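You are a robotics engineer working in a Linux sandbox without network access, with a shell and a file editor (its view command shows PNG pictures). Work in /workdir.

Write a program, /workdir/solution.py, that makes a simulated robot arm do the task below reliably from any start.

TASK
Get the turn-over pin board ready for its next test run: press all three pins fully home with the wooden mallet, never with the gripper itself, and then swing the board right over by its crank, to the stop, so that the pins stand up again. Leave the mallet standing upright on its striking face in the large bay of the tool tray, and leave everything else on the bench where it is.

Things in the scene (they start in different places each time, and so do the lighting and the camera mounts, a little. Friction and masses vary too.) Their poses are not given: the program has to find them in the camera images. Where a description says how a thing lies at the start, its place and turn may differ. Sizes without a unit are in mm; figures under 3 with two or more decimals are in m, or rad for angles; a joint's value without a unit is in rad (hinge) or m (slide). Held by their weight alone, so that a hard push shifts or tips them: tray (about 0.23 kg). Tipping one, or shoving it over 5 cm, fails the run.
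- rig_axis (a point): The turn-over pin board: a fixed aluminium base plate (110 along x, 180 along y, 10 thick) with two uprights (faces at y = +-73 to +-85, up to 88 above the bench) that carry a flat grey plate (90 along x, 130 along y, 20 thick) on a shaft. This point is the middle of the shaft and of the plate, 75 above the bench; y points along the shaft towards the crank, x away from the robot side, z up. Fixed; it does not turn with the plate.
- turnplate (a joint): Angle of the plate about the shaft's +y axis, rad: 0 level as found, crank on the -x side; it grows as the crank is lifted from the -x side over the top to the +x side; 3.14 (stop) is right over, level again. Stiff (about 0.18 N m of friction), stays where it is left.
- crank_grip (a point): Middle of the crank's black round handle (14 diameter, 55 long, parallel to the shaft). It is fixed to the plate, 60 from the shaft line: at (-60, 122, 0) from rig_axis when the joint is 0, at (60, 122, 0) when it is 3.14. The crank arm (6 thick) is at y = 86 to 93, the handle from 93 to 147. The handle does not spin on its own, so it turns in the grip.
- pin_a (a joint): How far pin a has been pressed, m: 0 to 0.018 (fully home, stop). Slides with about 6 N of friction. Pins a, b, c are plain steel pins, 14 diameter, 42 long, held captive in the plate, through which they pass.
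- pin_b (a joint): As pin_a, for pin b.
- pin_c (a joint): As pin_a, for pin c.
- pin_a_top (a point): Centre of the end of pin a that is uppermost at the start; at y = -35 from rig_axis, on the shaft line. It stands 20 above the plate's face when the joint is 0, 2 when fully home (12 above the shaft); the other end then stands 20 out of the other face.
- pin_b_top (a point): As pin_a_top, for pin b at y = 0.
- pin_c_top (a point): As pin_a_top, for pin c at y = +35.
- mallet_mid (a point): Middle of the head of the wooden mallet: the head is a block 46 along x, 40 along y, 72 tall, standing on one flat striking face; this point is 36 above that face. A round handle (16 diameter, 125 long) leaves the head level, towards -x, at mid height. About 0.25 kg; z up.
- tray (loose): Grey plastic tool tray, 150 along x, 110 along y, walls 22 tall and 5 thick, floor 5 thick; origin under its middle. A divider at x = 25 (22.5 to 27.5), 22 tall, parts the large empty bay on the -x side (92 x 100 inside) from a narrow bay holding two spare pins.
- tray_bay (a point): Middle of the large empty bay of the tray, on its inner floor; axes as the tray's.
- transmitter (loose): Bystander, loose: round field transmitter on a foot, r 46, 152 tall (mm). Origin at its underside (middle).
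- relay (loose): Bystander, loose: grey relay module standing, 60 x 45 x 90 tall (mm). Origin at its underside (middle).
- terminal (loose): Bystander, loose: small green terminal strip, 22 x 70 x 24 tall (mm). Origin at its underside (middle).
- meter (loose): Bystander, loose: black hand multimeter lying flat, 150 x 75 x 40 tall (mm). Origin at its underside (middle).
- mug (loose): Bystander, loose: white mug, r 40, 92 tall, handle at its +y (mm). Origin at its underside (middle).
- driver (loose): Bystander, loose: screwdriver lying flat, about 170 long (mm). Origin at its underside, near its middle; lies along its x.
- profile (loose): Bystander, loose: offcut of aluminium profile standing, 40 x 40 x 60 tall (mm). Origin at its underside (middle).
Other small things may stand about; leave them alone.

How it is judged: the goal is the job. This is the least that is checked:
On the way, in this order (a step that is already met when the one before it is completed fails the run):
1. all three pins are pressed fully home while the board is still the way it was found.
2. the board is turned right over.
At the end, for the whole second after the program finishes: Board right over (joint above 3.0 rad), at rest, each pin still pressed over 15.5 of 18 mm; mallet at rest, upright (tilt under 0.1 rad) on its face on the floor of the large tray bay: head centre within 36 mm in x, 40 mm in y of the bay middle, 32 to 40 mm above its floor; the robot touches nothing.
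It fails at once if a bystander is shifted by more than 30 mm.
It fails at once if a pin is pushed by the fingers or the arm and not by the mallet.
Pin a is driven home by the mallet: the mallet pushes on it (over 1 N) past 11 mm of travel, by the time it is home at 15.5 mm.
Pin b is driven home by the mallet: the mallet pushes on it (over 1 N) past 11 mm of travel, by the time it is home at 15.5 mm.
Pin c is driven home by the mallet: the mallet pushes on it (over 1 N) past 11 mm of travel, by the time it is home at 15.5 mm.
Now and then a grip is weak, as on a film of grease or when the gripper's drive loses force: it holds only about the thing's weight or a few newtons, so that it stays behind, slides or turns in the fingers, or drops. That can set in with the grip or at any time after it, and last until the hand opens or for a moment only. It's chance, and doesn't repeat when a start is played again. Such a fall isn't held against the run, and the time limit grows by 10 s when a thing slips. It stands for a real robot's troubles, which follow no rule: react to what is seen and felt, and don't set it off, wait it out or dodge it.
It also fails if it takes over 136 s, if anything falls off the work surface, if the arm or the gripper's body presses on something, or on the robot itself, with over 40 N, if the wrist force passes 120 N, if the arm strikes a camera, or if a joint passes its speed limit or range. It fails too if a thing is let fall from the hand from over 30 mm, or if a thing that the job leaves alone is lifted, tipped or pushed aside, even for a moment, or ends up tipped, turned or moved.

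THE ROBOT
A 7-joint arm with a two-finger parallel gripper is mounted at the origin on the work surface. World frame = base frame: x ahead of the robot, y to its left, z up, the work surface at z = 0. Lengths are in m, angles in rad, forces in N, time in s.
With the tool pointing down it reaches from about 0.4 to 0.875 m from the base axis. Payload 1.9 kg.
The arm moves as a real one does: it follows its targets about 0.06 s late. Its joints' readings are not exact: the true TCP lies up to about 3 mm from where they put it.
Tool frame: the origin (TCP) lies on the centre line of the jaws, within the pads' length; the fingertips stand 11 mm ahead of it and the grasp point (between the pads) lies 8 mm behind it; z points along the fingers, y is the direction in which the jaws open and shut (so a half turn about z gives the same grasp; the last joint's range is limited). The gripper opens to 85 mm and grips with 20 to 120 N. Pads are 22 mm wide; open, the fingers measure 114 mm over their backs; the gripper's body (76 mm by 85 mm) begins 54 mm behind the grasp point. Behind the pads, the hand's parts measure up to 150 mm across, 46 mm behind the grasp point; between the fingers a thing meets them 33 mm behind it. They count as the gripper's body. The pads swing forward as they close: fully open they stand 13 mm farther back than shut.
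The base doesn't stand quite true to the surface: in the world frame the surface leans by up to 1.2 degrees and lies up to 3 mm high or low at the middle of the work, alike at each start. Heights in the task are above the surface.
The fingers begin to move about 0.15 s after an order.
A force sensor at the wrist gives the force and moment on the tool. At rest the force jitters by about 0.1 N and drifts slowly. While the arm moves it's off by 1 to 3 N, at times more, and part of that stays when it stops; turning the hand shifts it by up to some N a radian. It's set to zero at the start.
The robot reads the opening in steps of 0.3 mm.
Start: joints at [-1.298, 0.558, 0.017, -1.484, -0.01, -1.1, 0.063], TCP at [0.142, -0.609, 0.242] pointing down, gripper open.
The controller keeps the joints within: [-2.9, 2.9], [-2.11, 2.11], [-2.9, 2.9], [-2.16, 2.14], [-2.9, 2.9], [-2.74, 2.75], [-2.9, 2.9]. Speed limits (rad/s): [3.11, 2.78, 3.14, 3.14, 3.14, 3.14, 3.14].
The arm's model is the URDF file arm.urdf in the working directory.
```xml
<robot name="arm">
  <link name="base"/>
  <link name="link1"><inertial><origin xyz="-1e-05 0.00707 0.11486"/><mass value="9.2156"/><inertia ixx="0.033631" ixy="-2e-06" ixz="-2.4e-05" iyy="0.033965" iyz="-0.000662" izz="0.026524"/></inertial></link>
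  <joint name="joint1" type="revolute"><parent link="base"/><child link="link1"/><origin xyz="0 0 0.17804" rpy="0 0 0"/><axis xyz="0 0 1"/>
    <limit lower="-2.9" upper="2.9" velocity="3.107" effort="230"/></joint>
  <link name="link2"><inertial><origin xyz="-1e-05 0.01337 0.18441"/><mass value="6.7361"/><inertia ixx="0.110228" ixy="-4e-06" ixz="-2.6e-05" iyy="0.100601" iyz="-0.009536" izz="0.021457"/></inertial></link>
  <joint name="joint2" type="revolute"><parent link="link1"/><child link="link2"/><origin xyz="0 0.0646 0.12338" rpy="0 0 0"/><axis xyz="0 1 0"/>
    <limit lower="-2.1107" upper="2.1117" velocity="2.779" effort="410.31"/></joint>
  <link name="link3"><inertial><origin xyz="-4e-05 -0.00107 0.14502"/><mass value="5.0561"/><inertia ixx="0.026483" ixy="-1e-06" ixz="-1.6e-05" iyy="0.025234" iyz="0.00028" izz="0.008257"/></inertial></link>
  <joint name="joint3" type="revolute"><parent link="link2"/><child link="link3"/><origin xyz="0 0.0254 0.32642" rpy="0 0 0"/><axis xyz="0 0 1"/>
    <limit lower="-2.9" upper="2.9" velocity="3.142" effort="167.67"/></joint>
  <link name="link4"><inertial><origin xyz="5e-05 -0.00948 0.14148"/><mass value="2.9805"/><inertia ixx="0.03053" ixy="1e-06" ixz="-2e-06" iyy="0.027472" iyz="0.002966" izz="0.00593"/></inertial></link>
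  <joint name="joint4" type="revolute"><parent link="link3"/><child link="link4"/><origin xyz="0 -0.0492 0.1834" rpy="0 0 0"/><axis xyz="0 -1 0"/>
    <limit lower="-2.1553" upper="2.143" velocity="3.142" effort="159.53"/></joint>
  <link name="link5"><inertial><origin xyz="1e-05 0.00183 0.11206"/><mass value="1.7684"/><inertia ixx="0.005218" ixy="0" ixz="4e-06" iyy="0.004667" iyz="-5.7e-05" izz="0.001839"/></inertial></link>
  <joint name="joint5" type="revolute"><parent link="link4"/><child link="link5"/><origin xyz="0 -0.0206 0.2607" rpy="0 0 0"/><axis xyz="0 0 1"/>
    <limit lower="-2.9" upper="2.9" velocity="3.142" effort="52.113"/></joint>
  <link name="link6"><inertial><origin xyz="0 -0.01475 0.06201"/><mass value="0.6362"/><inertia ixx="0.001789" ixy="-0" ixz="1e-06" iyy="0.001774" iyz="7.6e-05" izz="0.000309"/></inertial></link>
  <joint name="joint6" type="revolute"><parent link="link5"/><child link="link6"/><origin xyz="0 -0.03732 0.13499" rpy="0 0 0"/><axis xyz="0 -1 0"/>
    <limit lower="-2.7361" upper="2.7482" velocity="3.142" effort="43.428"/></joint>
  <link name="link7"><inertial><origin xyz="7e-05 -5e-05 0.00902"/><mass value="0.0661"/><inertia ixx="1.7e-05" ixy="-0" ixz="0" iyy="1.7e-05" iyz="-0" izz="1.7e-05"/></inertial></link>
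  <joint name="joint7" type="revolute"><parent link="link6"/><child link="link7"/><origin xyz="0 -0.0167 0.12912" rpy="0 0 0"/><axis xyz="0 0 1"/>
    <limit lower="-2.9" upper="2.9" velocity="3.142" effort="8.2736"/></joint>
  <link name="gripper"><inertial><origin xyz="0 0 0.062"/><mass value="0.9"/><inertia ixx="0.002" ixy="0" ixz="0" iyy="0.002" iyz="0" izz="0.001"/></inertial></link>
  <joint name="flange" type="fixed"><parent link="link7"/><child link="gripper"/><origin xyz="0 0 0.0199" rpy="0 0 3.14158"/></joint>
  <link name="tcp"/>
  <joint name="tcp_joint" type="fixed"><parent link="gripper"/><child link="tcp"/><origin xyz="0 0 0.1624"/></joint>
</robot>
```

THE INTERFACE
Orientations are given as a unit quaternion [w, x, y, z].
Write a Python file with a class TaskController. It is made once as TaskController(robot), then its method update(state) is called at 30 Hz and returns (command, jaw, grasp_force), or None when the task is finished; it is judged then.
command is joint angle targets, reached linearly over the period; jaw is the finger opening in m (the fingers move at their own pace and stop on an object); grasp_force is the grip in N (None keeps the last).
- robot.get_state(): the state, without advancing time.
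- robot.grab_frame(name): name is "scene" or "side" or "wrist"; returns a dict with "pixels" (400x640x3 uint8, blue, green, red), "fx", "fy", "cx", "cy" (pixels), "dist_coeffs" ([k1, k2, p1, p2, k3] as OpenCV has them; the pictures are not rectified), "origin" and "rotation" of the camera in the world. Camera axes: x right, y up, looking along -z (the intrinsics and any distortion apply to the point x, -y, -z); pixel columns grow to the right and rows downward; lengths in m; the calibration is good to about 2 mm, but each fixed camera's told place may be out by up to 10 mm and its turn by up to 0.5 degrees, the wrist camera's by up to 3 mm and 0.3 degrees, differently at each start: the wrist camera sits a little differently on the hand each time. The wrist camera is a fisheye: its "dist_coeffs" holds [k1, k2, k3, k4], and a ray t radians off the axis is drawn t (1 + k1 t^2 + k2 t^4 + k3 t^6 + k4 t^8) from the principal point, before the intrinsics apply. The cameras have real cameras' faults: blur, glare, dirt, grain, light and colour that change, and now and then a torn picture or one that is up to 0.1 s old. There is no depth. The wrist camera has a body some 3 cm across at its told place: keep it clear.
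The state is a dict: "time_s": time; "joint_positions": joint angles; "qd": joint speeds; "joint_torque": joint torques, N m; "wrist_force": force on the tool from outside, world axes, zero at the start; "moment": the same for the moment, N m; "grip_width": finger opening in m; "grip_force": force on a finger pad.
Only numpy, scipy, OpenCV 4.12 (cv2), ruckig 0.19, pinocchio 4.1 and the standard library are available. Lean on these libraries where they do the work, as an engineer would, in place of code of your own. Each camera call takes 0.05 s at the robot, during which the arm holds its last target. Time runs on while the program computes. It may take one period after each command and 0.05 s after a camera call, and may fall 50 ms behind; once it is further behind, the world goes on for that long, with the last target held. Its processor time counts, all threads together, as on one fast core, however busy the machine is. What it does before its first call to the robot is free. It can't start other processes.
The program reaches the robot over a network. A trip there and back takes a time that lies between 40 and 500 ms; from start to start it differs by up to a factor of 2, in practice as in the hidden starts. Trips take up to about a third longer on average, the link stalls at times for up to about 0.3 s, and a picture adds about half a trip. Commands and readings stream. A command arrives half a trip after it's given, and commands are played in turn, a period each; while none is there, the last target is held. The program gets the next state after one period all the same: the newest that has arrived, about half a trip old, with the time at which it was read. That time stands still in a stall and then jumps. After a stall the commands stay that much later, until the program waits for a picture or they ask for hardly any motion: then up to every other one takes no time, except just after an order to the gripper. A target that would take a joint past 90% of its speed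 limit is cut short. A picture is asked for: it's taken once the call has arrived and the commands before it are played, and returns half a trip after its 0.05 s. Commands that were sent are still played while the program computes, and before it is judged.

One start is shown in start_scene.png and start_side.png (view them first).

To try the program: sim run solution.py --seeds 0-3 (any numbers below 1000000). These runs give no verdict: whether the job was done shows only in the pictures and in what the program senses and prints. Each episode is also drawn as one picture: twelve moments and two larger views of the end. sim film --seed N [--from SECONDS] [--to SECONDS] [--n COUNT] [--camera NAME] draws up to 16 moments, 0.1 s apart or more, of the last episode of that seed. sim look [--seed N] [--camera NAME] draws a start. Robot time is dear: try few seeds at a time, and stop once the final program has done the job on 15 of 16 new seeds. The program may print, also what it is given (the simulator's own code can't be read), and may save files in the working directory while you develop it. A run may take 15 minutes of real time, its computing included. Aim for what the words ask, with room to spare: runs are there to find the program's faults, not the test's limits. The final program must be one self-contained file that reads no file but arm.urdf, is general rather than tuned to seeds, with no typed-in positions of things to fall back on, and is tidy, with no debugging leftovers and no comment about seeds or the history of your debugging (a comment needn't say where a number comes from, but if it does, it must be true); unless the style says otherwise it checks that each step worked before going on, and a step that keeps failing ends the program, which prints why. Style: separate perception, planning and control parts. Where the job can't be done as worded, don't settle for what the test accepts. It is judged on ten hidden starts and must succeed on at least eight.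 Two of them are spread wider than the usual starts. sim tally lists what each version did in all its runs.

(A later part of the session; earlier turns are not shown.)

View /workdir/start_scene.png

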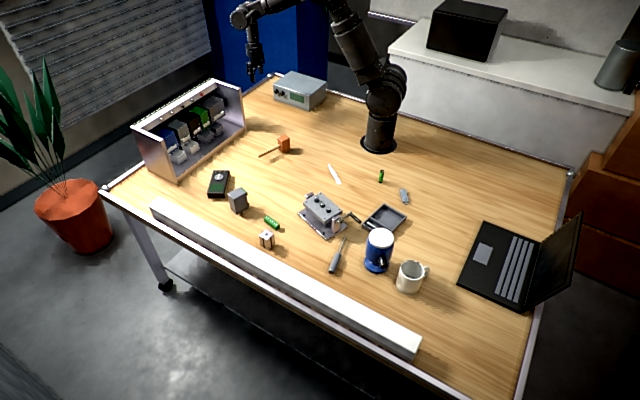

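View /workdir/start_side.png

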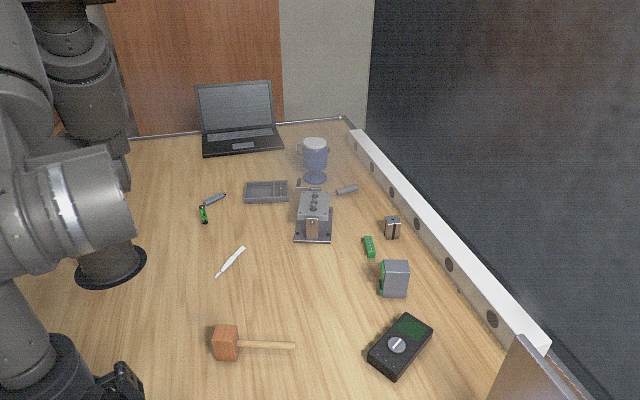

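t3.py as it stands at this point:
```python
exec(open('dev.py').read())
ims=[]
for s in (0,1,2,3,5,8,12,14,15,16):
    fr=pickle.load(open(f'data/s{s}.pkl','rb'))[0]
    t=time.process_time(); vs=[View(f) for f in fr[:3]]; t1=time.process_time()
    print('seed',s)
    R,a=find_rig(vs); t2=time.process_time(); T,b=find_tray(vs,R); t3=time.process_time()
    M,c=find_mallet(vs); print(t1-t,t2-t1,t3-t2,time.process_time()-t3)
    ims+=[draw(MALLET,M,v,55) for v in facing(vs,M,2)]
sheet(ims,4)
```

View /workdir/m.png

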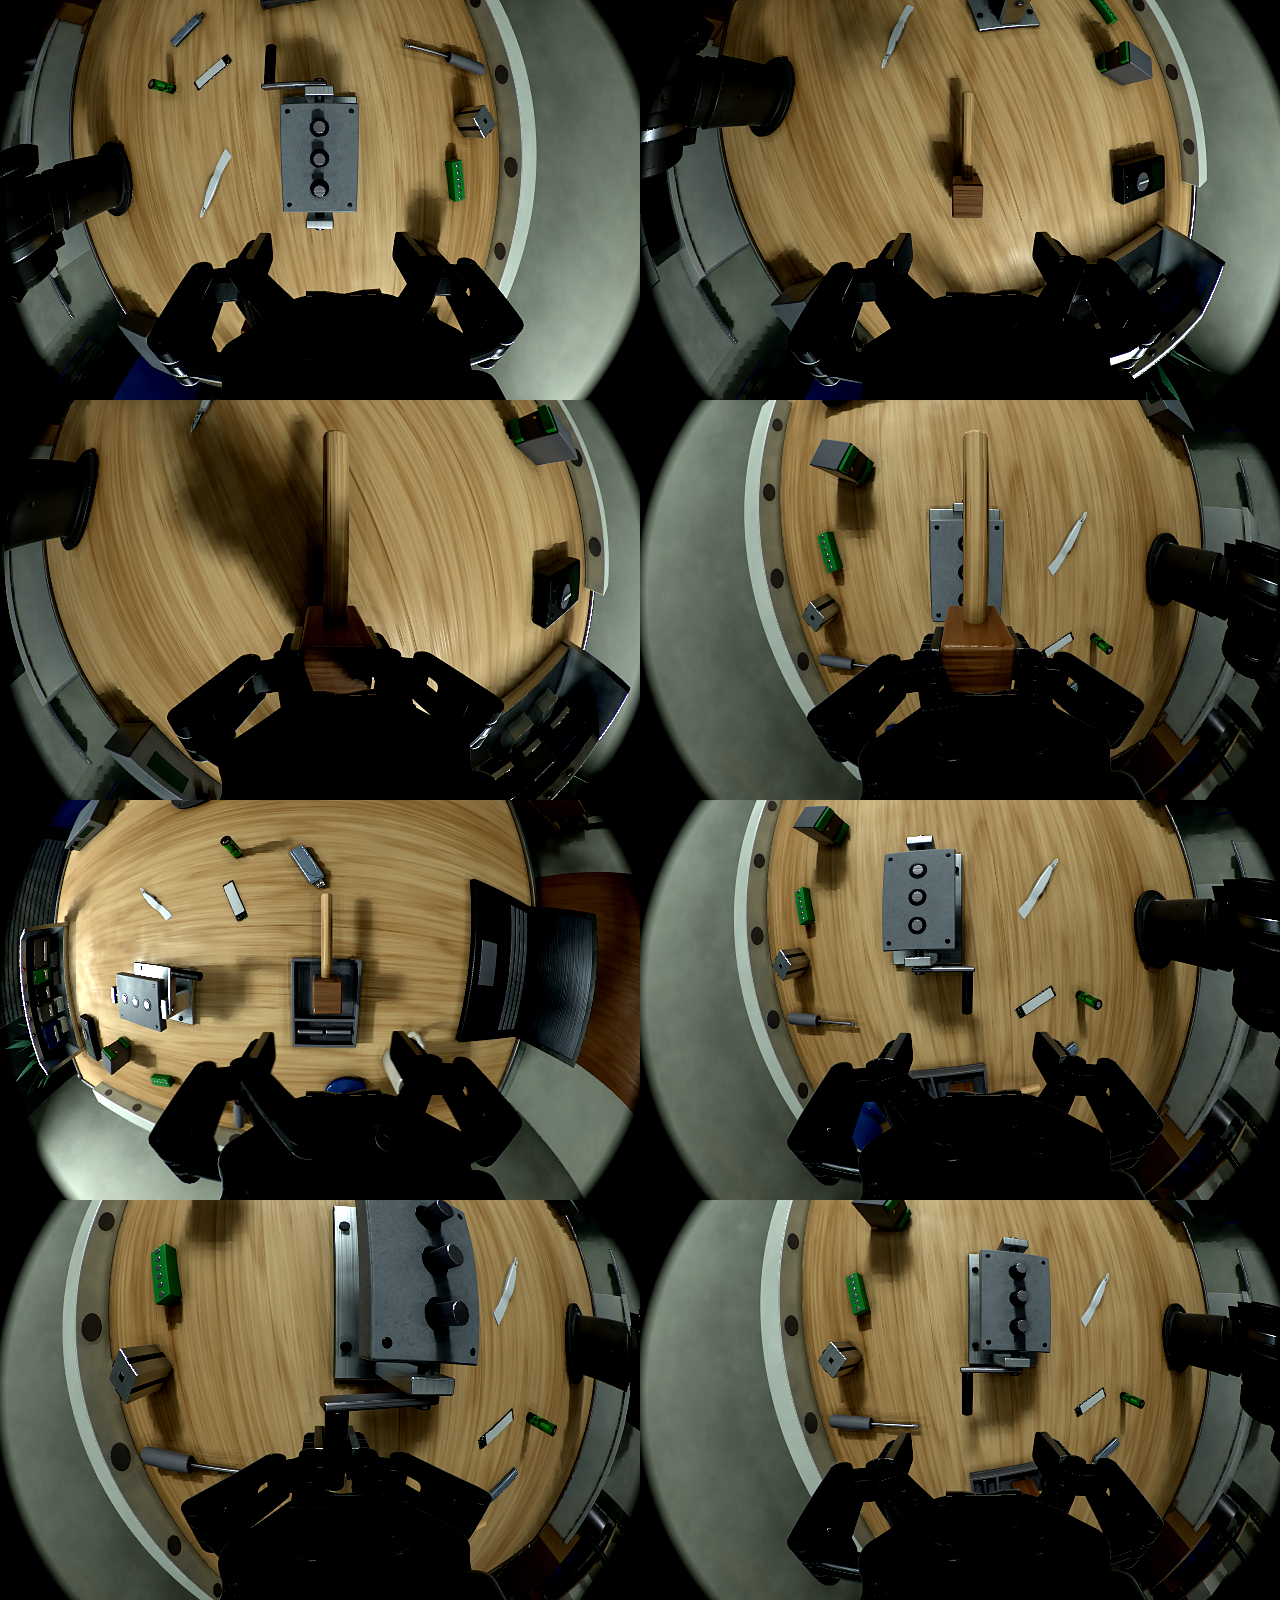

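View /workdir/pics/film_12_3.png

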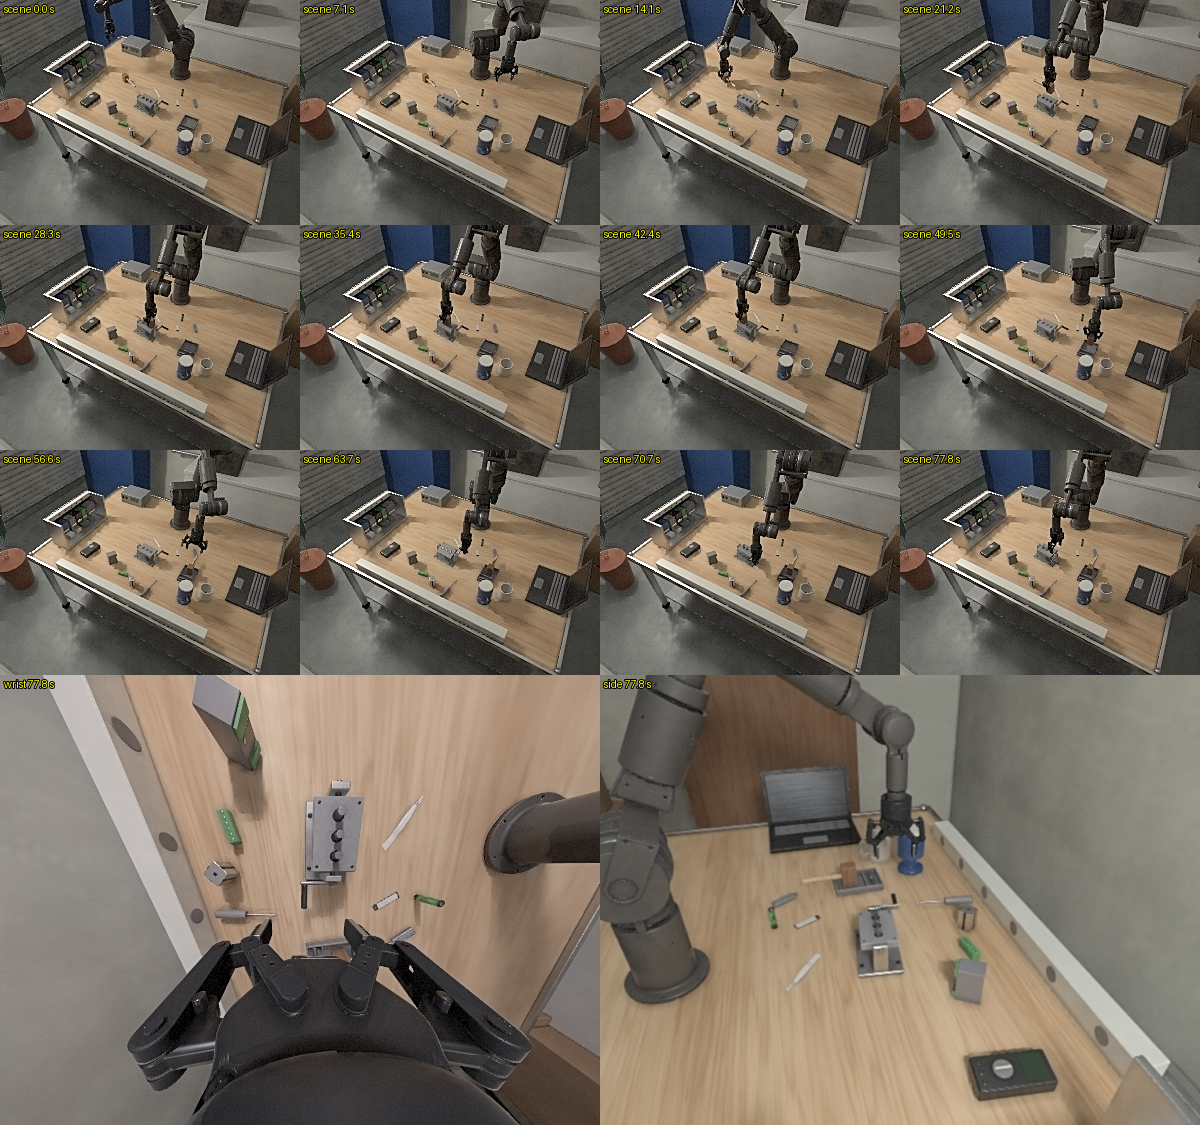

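```bash
cd /workdir; cat > t4.py <<'E'
exec(open('an.py').read())
fr,log=load(3)
ims=[]
for f in fr[5:7]:
    v=View(f); v.clear[:]=0; cv2.fillPoly(v.clear,[np.array([(150,3),(500,3),(500,220),(368,220),(368,284),(306,284),(306,220),(150,220)])],1.)
    Tt=K.forward(f['q']); g=hand_down((-.008,0,.000),np.pi)
    M=fit_pose(MALLET,Tt@np.linalg.inv(g),[v],[.01]*3+[.1]*3,(10,6,4,3,2))
    print(np.linalg.inv(M)@Tt, edge_score(MALLET,M,[v]))
    ims.append(draw(MALLET,M,v,150,750,np.array([335,160])))
v=View(fr[4]); M=fit_pose(MALLET,pose((.316,-.369,.036),-1.98),[v],ON_BENCH); print(M[:3,3]); ims.append(draw(MALLET,M,v,75,750))
v=View(fr[9]); ims.append(draw(rig_shape(np.pi,.012),pose((.5024,-.0482,0),-.13),v,150,750))
sheet(ims,2)
E
python3 t4.py
```

View /workdir/m.png

```text
[[-1.     -0.0069 -0.0007 -0.0072]
 [-0.0069  1.     -0.0032  0.0008]
 [ 0.0007 -0.0032 -1.      0.0016]
 [ 0.      0.      0.      1.    ]] 0.7929575113533032
[[-0.9997 -0.001   0.0225 -0.0074]
 [-0.0008  1.      0.0069  0.0002]
 [-0.0225  0.0069 -0.9997  0.0018]
 [ 0.      0.      0.      1.    ]] 0.7949692897605883
[ 0.3157 -0.3693  0.03  ]
```

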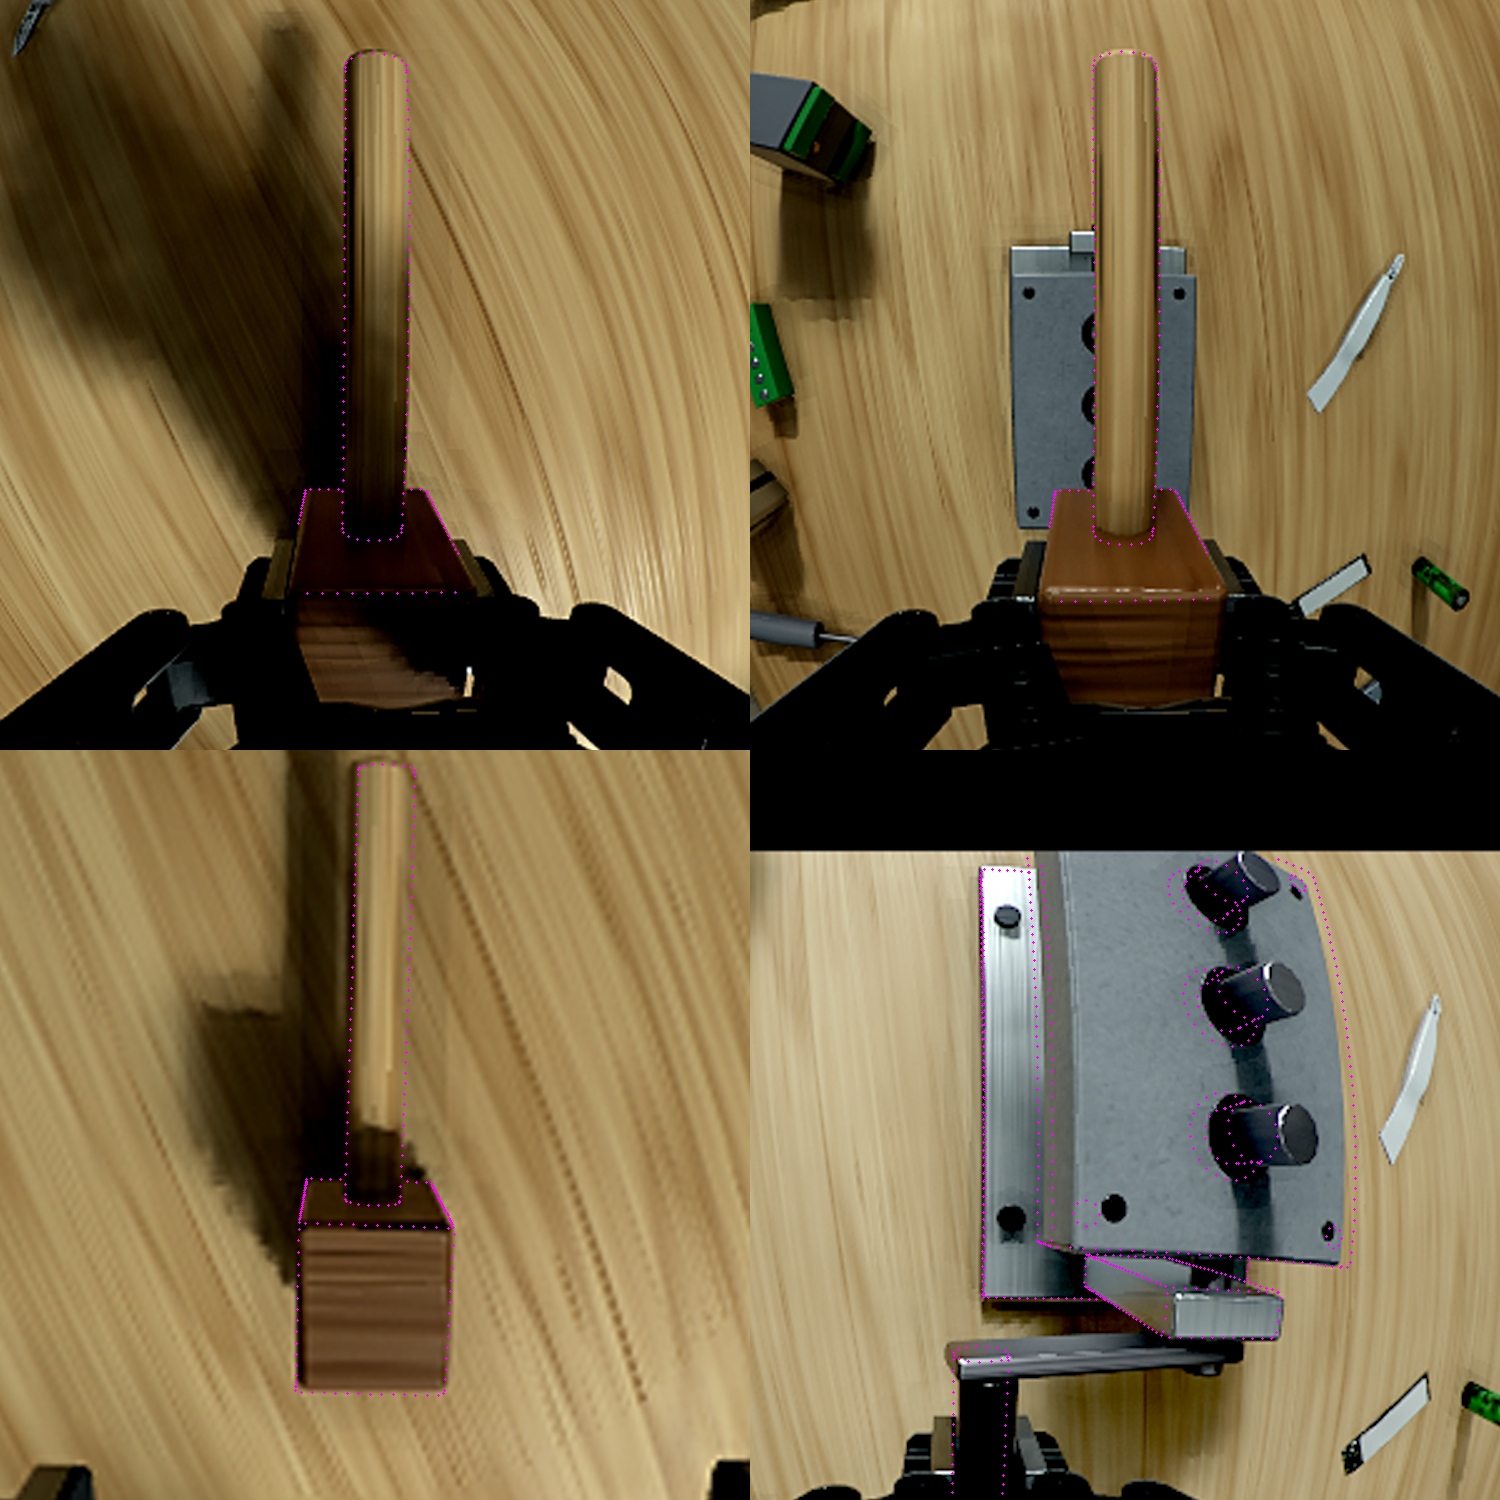

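```bash
cd /workdir; cat > t5.py <<'E'
exec(open('an.py').read())
fr,log=load(3)
for a,b in ((23.5,29.3),(31,36.7),(38.5,44.2)):
    L=[(K.forward(st['joint_positions'])[2,3],(st['wrist_force']-z)[2]) for st,q,j,z in log if a<st['time_s']<b]
    print([z for z,f in L if f>3][0], min(z for z,f in L))
rig=pose((.5024,-.0482,0),-.13); ims=[]
for k,angs in ((1,[0]),(3,[0]),(6,[0]),(7,[0]),(8,[0]),(9,np.arange(2.8,3.2,.02)),(10,np.arange(2.8,3.2,.02))):
    v=View(fr[k]); 
    a=max(angs,key=lambda a:edge_score(rig_shape(a,None),rig,[v]))
    T=fit_pose(rig_shape(a,None),rig,[v],[.01,.01,.01,.02,.02,.02])
    hs=np.arange(1,23)*MM; sc=[edge_score(rig_shape(a,h),T,[v]) for h in hs]
    print(k,a,T[:3,3],pin.rpy.matrixToRpy(T[:3,:3]),hs[np.argmax(sc)],max(sc))
    ims.append(draw(rig_shape(a,hs[np.argmax(sc)]),T,v,75 if k!=9 else 130,500))
sheet(ims,3)
E
python3 t5.py
```

View /workdir/m.png

```text
0.13514190948191634 0.12434393924243237
0.13618279074930045 0.12441119293947955
0.1363293367215214 0.1244121370595333
1 0 [ 0.5013 -0.0471 -0.0001] [ 0.005   0.0054 -0.1314] 0.01 0.7283713010598756
3 0 [ 0.5013 -0.048   0.0005] [-0.0043 -0.0003 -0.13  ] 0.012 0.7855466019156898
6 0 [ 0.5031 -0.0477  0.0024] [-0.0037 -0.0006 -0.1272] 0.021 0.2620298840419466
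7 0 [ 0.5054 -0.0561 -0.0004] [-0.014  -0.0204 -0.1267] 0.004 0.657097083262978
8 0 [ 0.5049 -0.0484  0.0011] [ 0.0061 -0.0215 -0.1278] 0.001 0.8019875036028814
9 2.96 [ 0.5021 -0.0481  0.0022] [ 0.0018 -0.0048 -0.1391] 0.019 0.6633583829273931
10 3.1 [ 0.5039 -0.0481  0.0014] [ 0.0027 -0.0173 -0.1369] 0.015 0.7128814313669135
```

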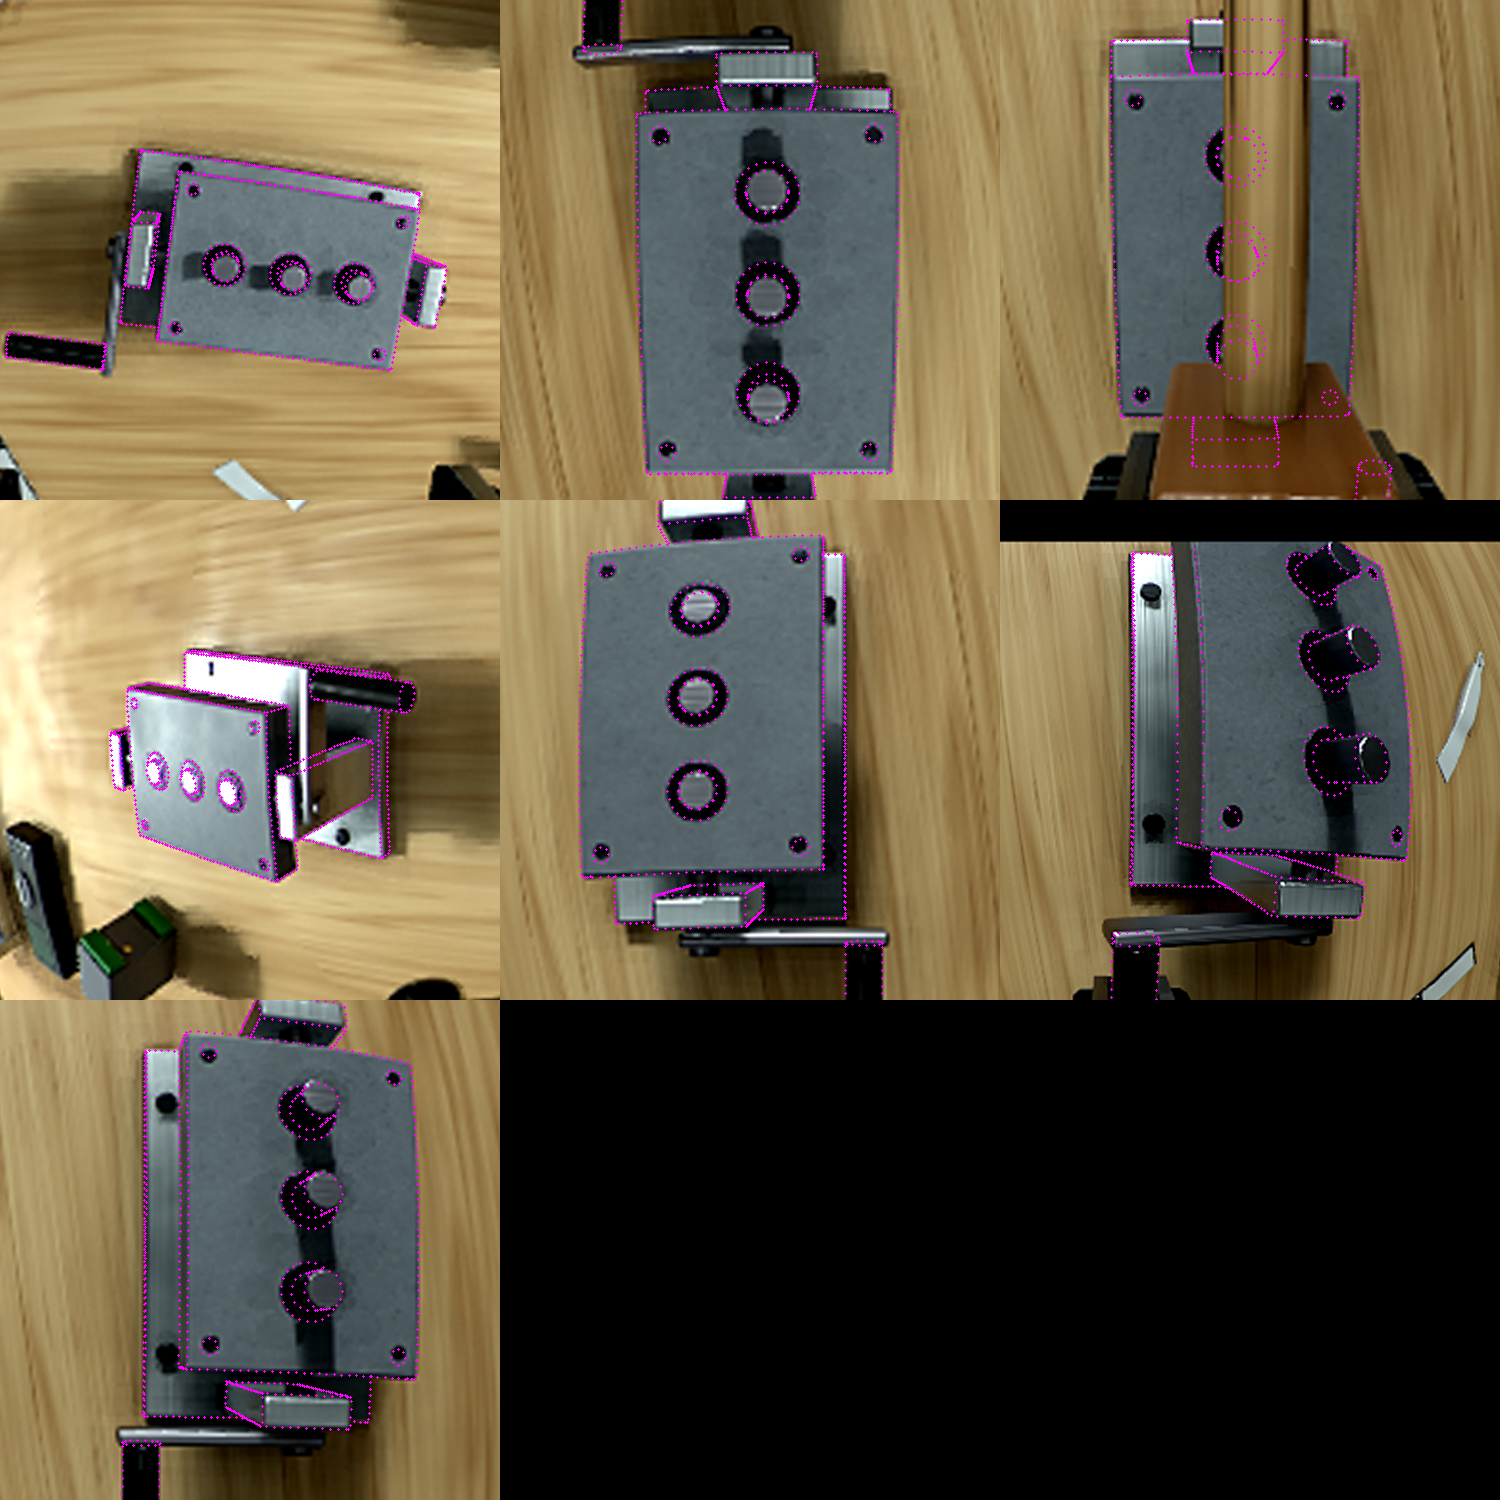

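```bash
cd /workdir; cat > t6.py <<'E'
exec(open('an.py').read())
import builtins,io,contextlib
ims=[];res={}
for s in (0,1,2,3,5,8,12,14,15,16):
    fr=pickle.load(open(f'data/s{s}.pkl','rb'))[0]; vs=[View(f) for f in fr[:3]]
    with contextlib.redirect_stdout(io.StringIO()):
        R,a=find_rig(vs); T,b=find_tray(vs,R); M,c=find_mallet(vs)
    res[s]=R,T,M
    hs=np.arange(1,23)*MM; out=[]
    for v in vs:
        Rv=fit_pose(rig_shape(0,None),R,[v],ON_BENCH); out.append(hs[np.argmax([edge_score(rig_shape(0,h),Rv,[v]) for h in hs])])
    tr=Shape(); tr.rod(pose((0,0,.11)),.046,.084)
    best=max(((edge_score(tr,pose((x,y,0)),vs[1:]),x,y) for x in np.arange(.58,.8,.006) for y in np.arange(.2,.42,.006)))
    X=np.array(best[1:]); d=lambda p:round(np.linalg.norm(p[:2]-X)*1e3)
    print(s,out,np.round(best,3),'mallet',d(M[:3,3]),'bay',d(apply(T,BAY_MIDDLE)),'crank end in rig frame',np.round((apply(np.linalg.inv(R),[*X,0])[:2]-[.06,.124])*1e3))
    g=np.stack(np.meshgrid(np.arange(.95,.15,-.003),np.arange(.75,-.75,-.003),indexing='ij'),-1)
    row=[]
    for z in (.035,.1,.17):
        P=np.dstack([g,0*g[...,0]+z]); occ=np.ones(g.shape[:2],'f4')
        for v in vs:
            uv=v.project(P); occ=np.minimum(occ,np.maximum(sample(v.foreign,uv),1-sample(v.clear,uv)))
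        row.append((occ*255).astype('u1'))
    ims.append(np.hstack(row))
pickle.dump(res,open('data/res.pkl','wb'))
cv2.imwrite('m.png',np.vstack(ims[::2]+ims[5:6]))
E
python3 t6.py
python3 - <<'E'
import os; os.chdir('/workdir')
exec(open('an.py').read())
for r in (.42,.55,.7):
  for q3 in (0,.4,.8):
    T=hand_down((r,0,.05),0); q=K.solve(T)
    for _ in range(60):
        now=K.forward(q); e=np.r_[T[:3,3]-now[:3,3],pin.log3(T[:3,:3]@now[:3,:3].T),q3-q[2]]
        J=np.vstack([pin.computeFrameJacobian(K.model,K.data,q,K.tcp,pin.LOCAL_WORLD_ALIGNED),np.eye(7)[2]]); q=q+.5*np.linalg.solve(J,e)
    print(r,q)
E
```

View /workdir/m.png

```text
0 [0.016, 0.013000000000000001, 0.001] [0.364 0.67  0.338] mallet 762 bay 287 crank end in rig frame [-146.  409.]
1 [0.013000000000000001, 0.01, 0.001] [0.52  0.688 0.326] mallet 803 bay 182 crank end in rig frame [ 14. 214.]
2 [0.01, 0.015, 0.015] [0.523 0.712 0.284] mallet 612 bay 192 crank end in rig frame [-27. 289.]
3 [0.012, 0.009000000000000001, 0.001] [0.543 0.712 0.338] mallet 810 bay 225 crank end in rig frame [ 98. 285.]
5 [0.013000000000000001, 0.016, 0.001] [0.518 0.724 0.368] mallet 271 bay 685 crank end in rig frame [181. 148.]
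8 [0.013000000000000001, 0.007, 0.001] [0.525 0.634 0.32 ] mallet 206 bay 808 crank end in rig frame [  0. 252.]
12 [0.001, 0.011, 0.001] [0.529 0.682 0.338] mallet 737 bay 226 crank end in rig frame [-43. 180.]
14 [0.001, 0.011, 0.002] [0.471 0.682 0.296] mallet 205 bay 707 crank end in rig frame [169. -42.]
15 [0.001, 0.015, 0.013000000000000001] [0.5   0.664 0.284] mallet 279 bay 632 crank end in rig frame [77. 30.]
16 [0.013000000000000001, 0.011, 0.001] [0.498 0.682 0.356] mallet 732 bay 217 crank end in rig frame [-203.  348.]
Traceback (most recent call last):
  File "<stdin>", line 7, in <module>
  File "<string>", line 513, in forward
Boost.Python.ArgumentError: Python argument types in
    None.framesForwardKinematics(Model, Data, numpy.ndarray)
did not match C++ signature:
    framesForwardKinematics(pinocchio::ModelTpl<double, 0, pinocchio::JointCollectionDefaultTpl> model, pinocchio::DataTpl<double, 0, pinocchio::JointCollectionDefaultTpl> {lvalue} data, Eigen::MatrixBase<Eigen::Matrix<double, -1, 1, 0, -1, 1> > q)
```

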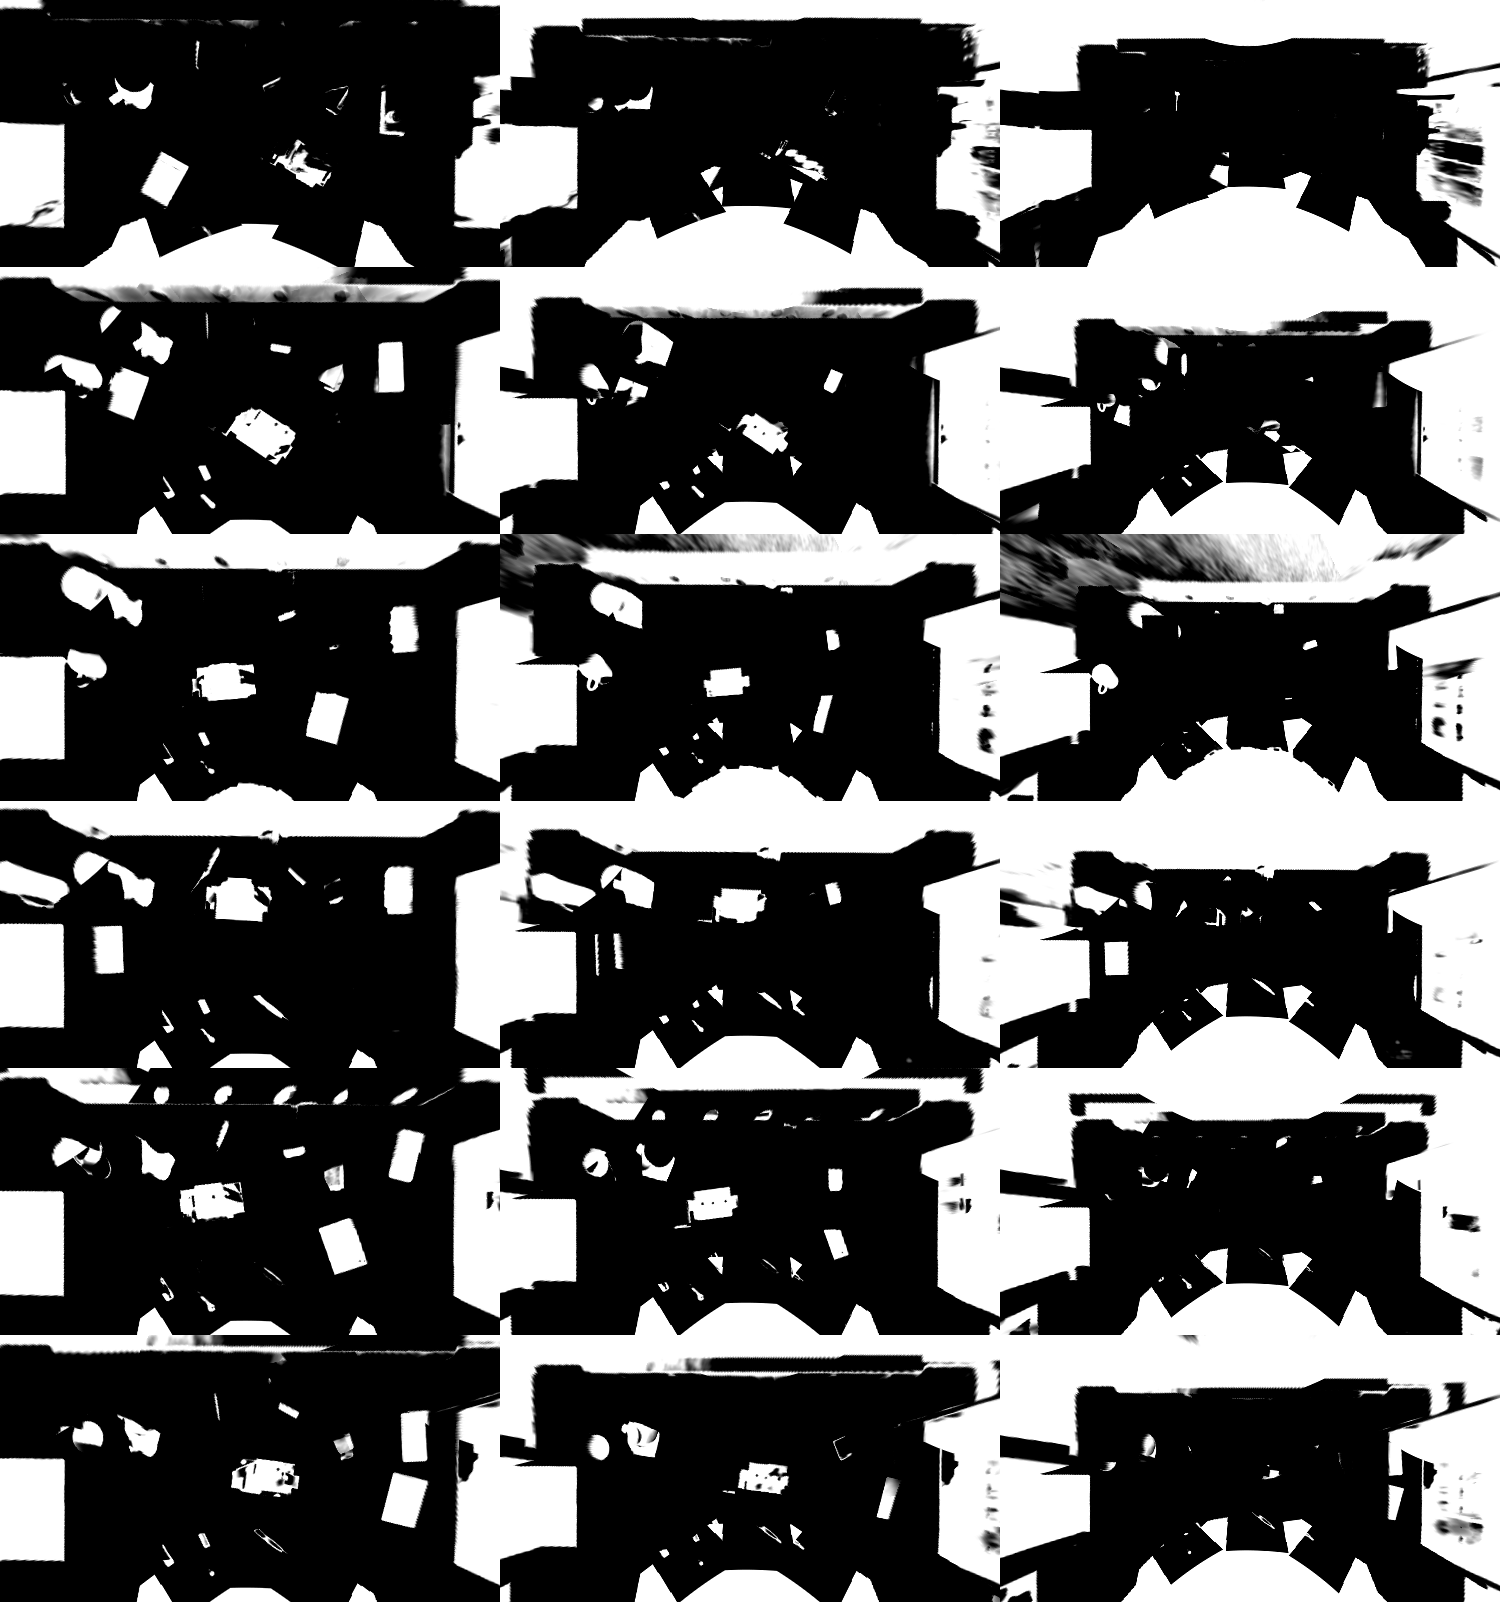

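```bash
cd /workdir; python3 - <<'E'
exec(open('an.py').read())
for r,z in ((.40,.05),(.42,.05),(.42,.22),(.55,.05),(.7,.05)):
  for q3 in (0,.4,.8,-.4,-.8):
    T=hand_down((r,0,z),0); q=np.array([0,.5,0,-1.6,0,-1,0.])
    for _ in range(60):
        now=K.forward(q); e=np.r_[T[:3,3]-now[:3,3],pin.log3(T[:3,:3]@now[:3,:3].T),q3-q[2]]
        J=np.vstack([pin.computeFrameJacobian(K.model,K.data,q,K.tcp,pin.LOCAL_WORLD_ALIGNED),np.eye(7)[2]]); q=q+.5*np.linalg.solve(J,e)
    print(r,z,q)
fr=pickle.load(open('data/s15.pkl','rb'))[0]; f2=pickle.load(open('data/s3.pkl','rb'))[0]
tr=Shape(); tr.rod(pose((0,0,.11)),.046,.084)
sheet([draw(tr,pose((.664,.284,0)),View(f),60,450) for f in fr[:3]]+[draw(tr,pose((.712,.338,0)),View(f),60,450) for f in f2[:3]],3)
E
```

View /workdir/m.png

```text
0.4 0.05 [ 0.0847  0.5539  0.     -2.2519 -0.     -0.3358  0.0847]
0.4 0.05 [-0.2473  0.5006  0.4    -2.4009 -0.6129 -0.3309  0.6948]
0.4 0.05 [-0.5707  0.5219  0.8    -2.4992 -0.9774 -0.446   1.0868]
0.4 0.05 [ 0.3633  0.6771 -0.4    -2.1107  0.5805 -0.461  -0.4862]
0.4 0.05 [ 0.5815  0.8873 -0.8    -2.0178  1.0275 -0.7073 -0.8945]
0.42 0.05 [ 0.0806  0.5711  0.     -2.2006 -0.     -0.3699  0.0806]
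0.42 0.05 [-0.245   0.5183  0.4    -2.345  -0.5683 -0.3666  0.6446]
0.42 0.05 [-0.5649  0.5409  0.8    -2.4451 -0.9312 -0.4784  1.0316]
0.42 0.05 [ 0.3578  0.6945 -0.4    -2.0622  0.558  -0.4901 -0.4597]
0.42 0.05 [ 0.5732  0.9043 -0.8    -1.9687  1.0054 -0.7312 -0.8586]
0.42 0.22 [ 0.0806  0.2463  0.     -2.0565 -0.     -0.8389  0.0806]
0.42 0.22 [-0.2574  0.1837  0.4    -2.1419 -0.0963 -0.8326  0.2015]
0.42 0.22 [-0.5914  0.1447  0.8    -2.2161 -0.1408 -0.8292  0.2988]
0.42 0.22 [ 0.4011  0.3485 -0.4    -1.9674  0.1765 -0.859  -0.0932]
0.42 0.22 [ 0.6588  0.524  -0.8    -1.8829  0.4642 -0.9303 -0.36  ]
0.55 0.05 [ 0.0615  0.7024  0.     -1.8509 -0.     -0.5884  0.0615]
0.55 0.05 [-0.2302  0.653   0.4    -1.9811 -0.438  -0.5917  0.4645]
0.55 0.05 [-0.524   0.6859  0.8    -2.086  -0.7836 -0.6993  0.8003]
0.55 0.05 [ 0.3133  0.8255 -0.4    -1.7245  0.4677 -0.6877 -0.338 ]
0.55 0.05 [ 0.4995  1.0249 -0.8    -1.6306  0.9039 -0.8951 -0.6628]
0.7 0.05 [ 0.0483  0.8983  0.     -1.3814 -0.     -0.8619  0.0483]
0.7 0.05 [-0.1912  0.8488  0.4    -1.5078 -0.394  -0.8655  0.3445]
0.7 0.05 [-0.4403  0.8837  0.8    -1.6177 -0.7392 -0.967   0.6159]
0.7 0.05 [ 0.244   1.0156 -0.4    -1.2625  0.4206 -0.9448 -0.2315]
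0.7 0.05 [ 0.3753  1.1857 -0.8    -1.1728  0.8395 -1.1044 -0.4582]
```

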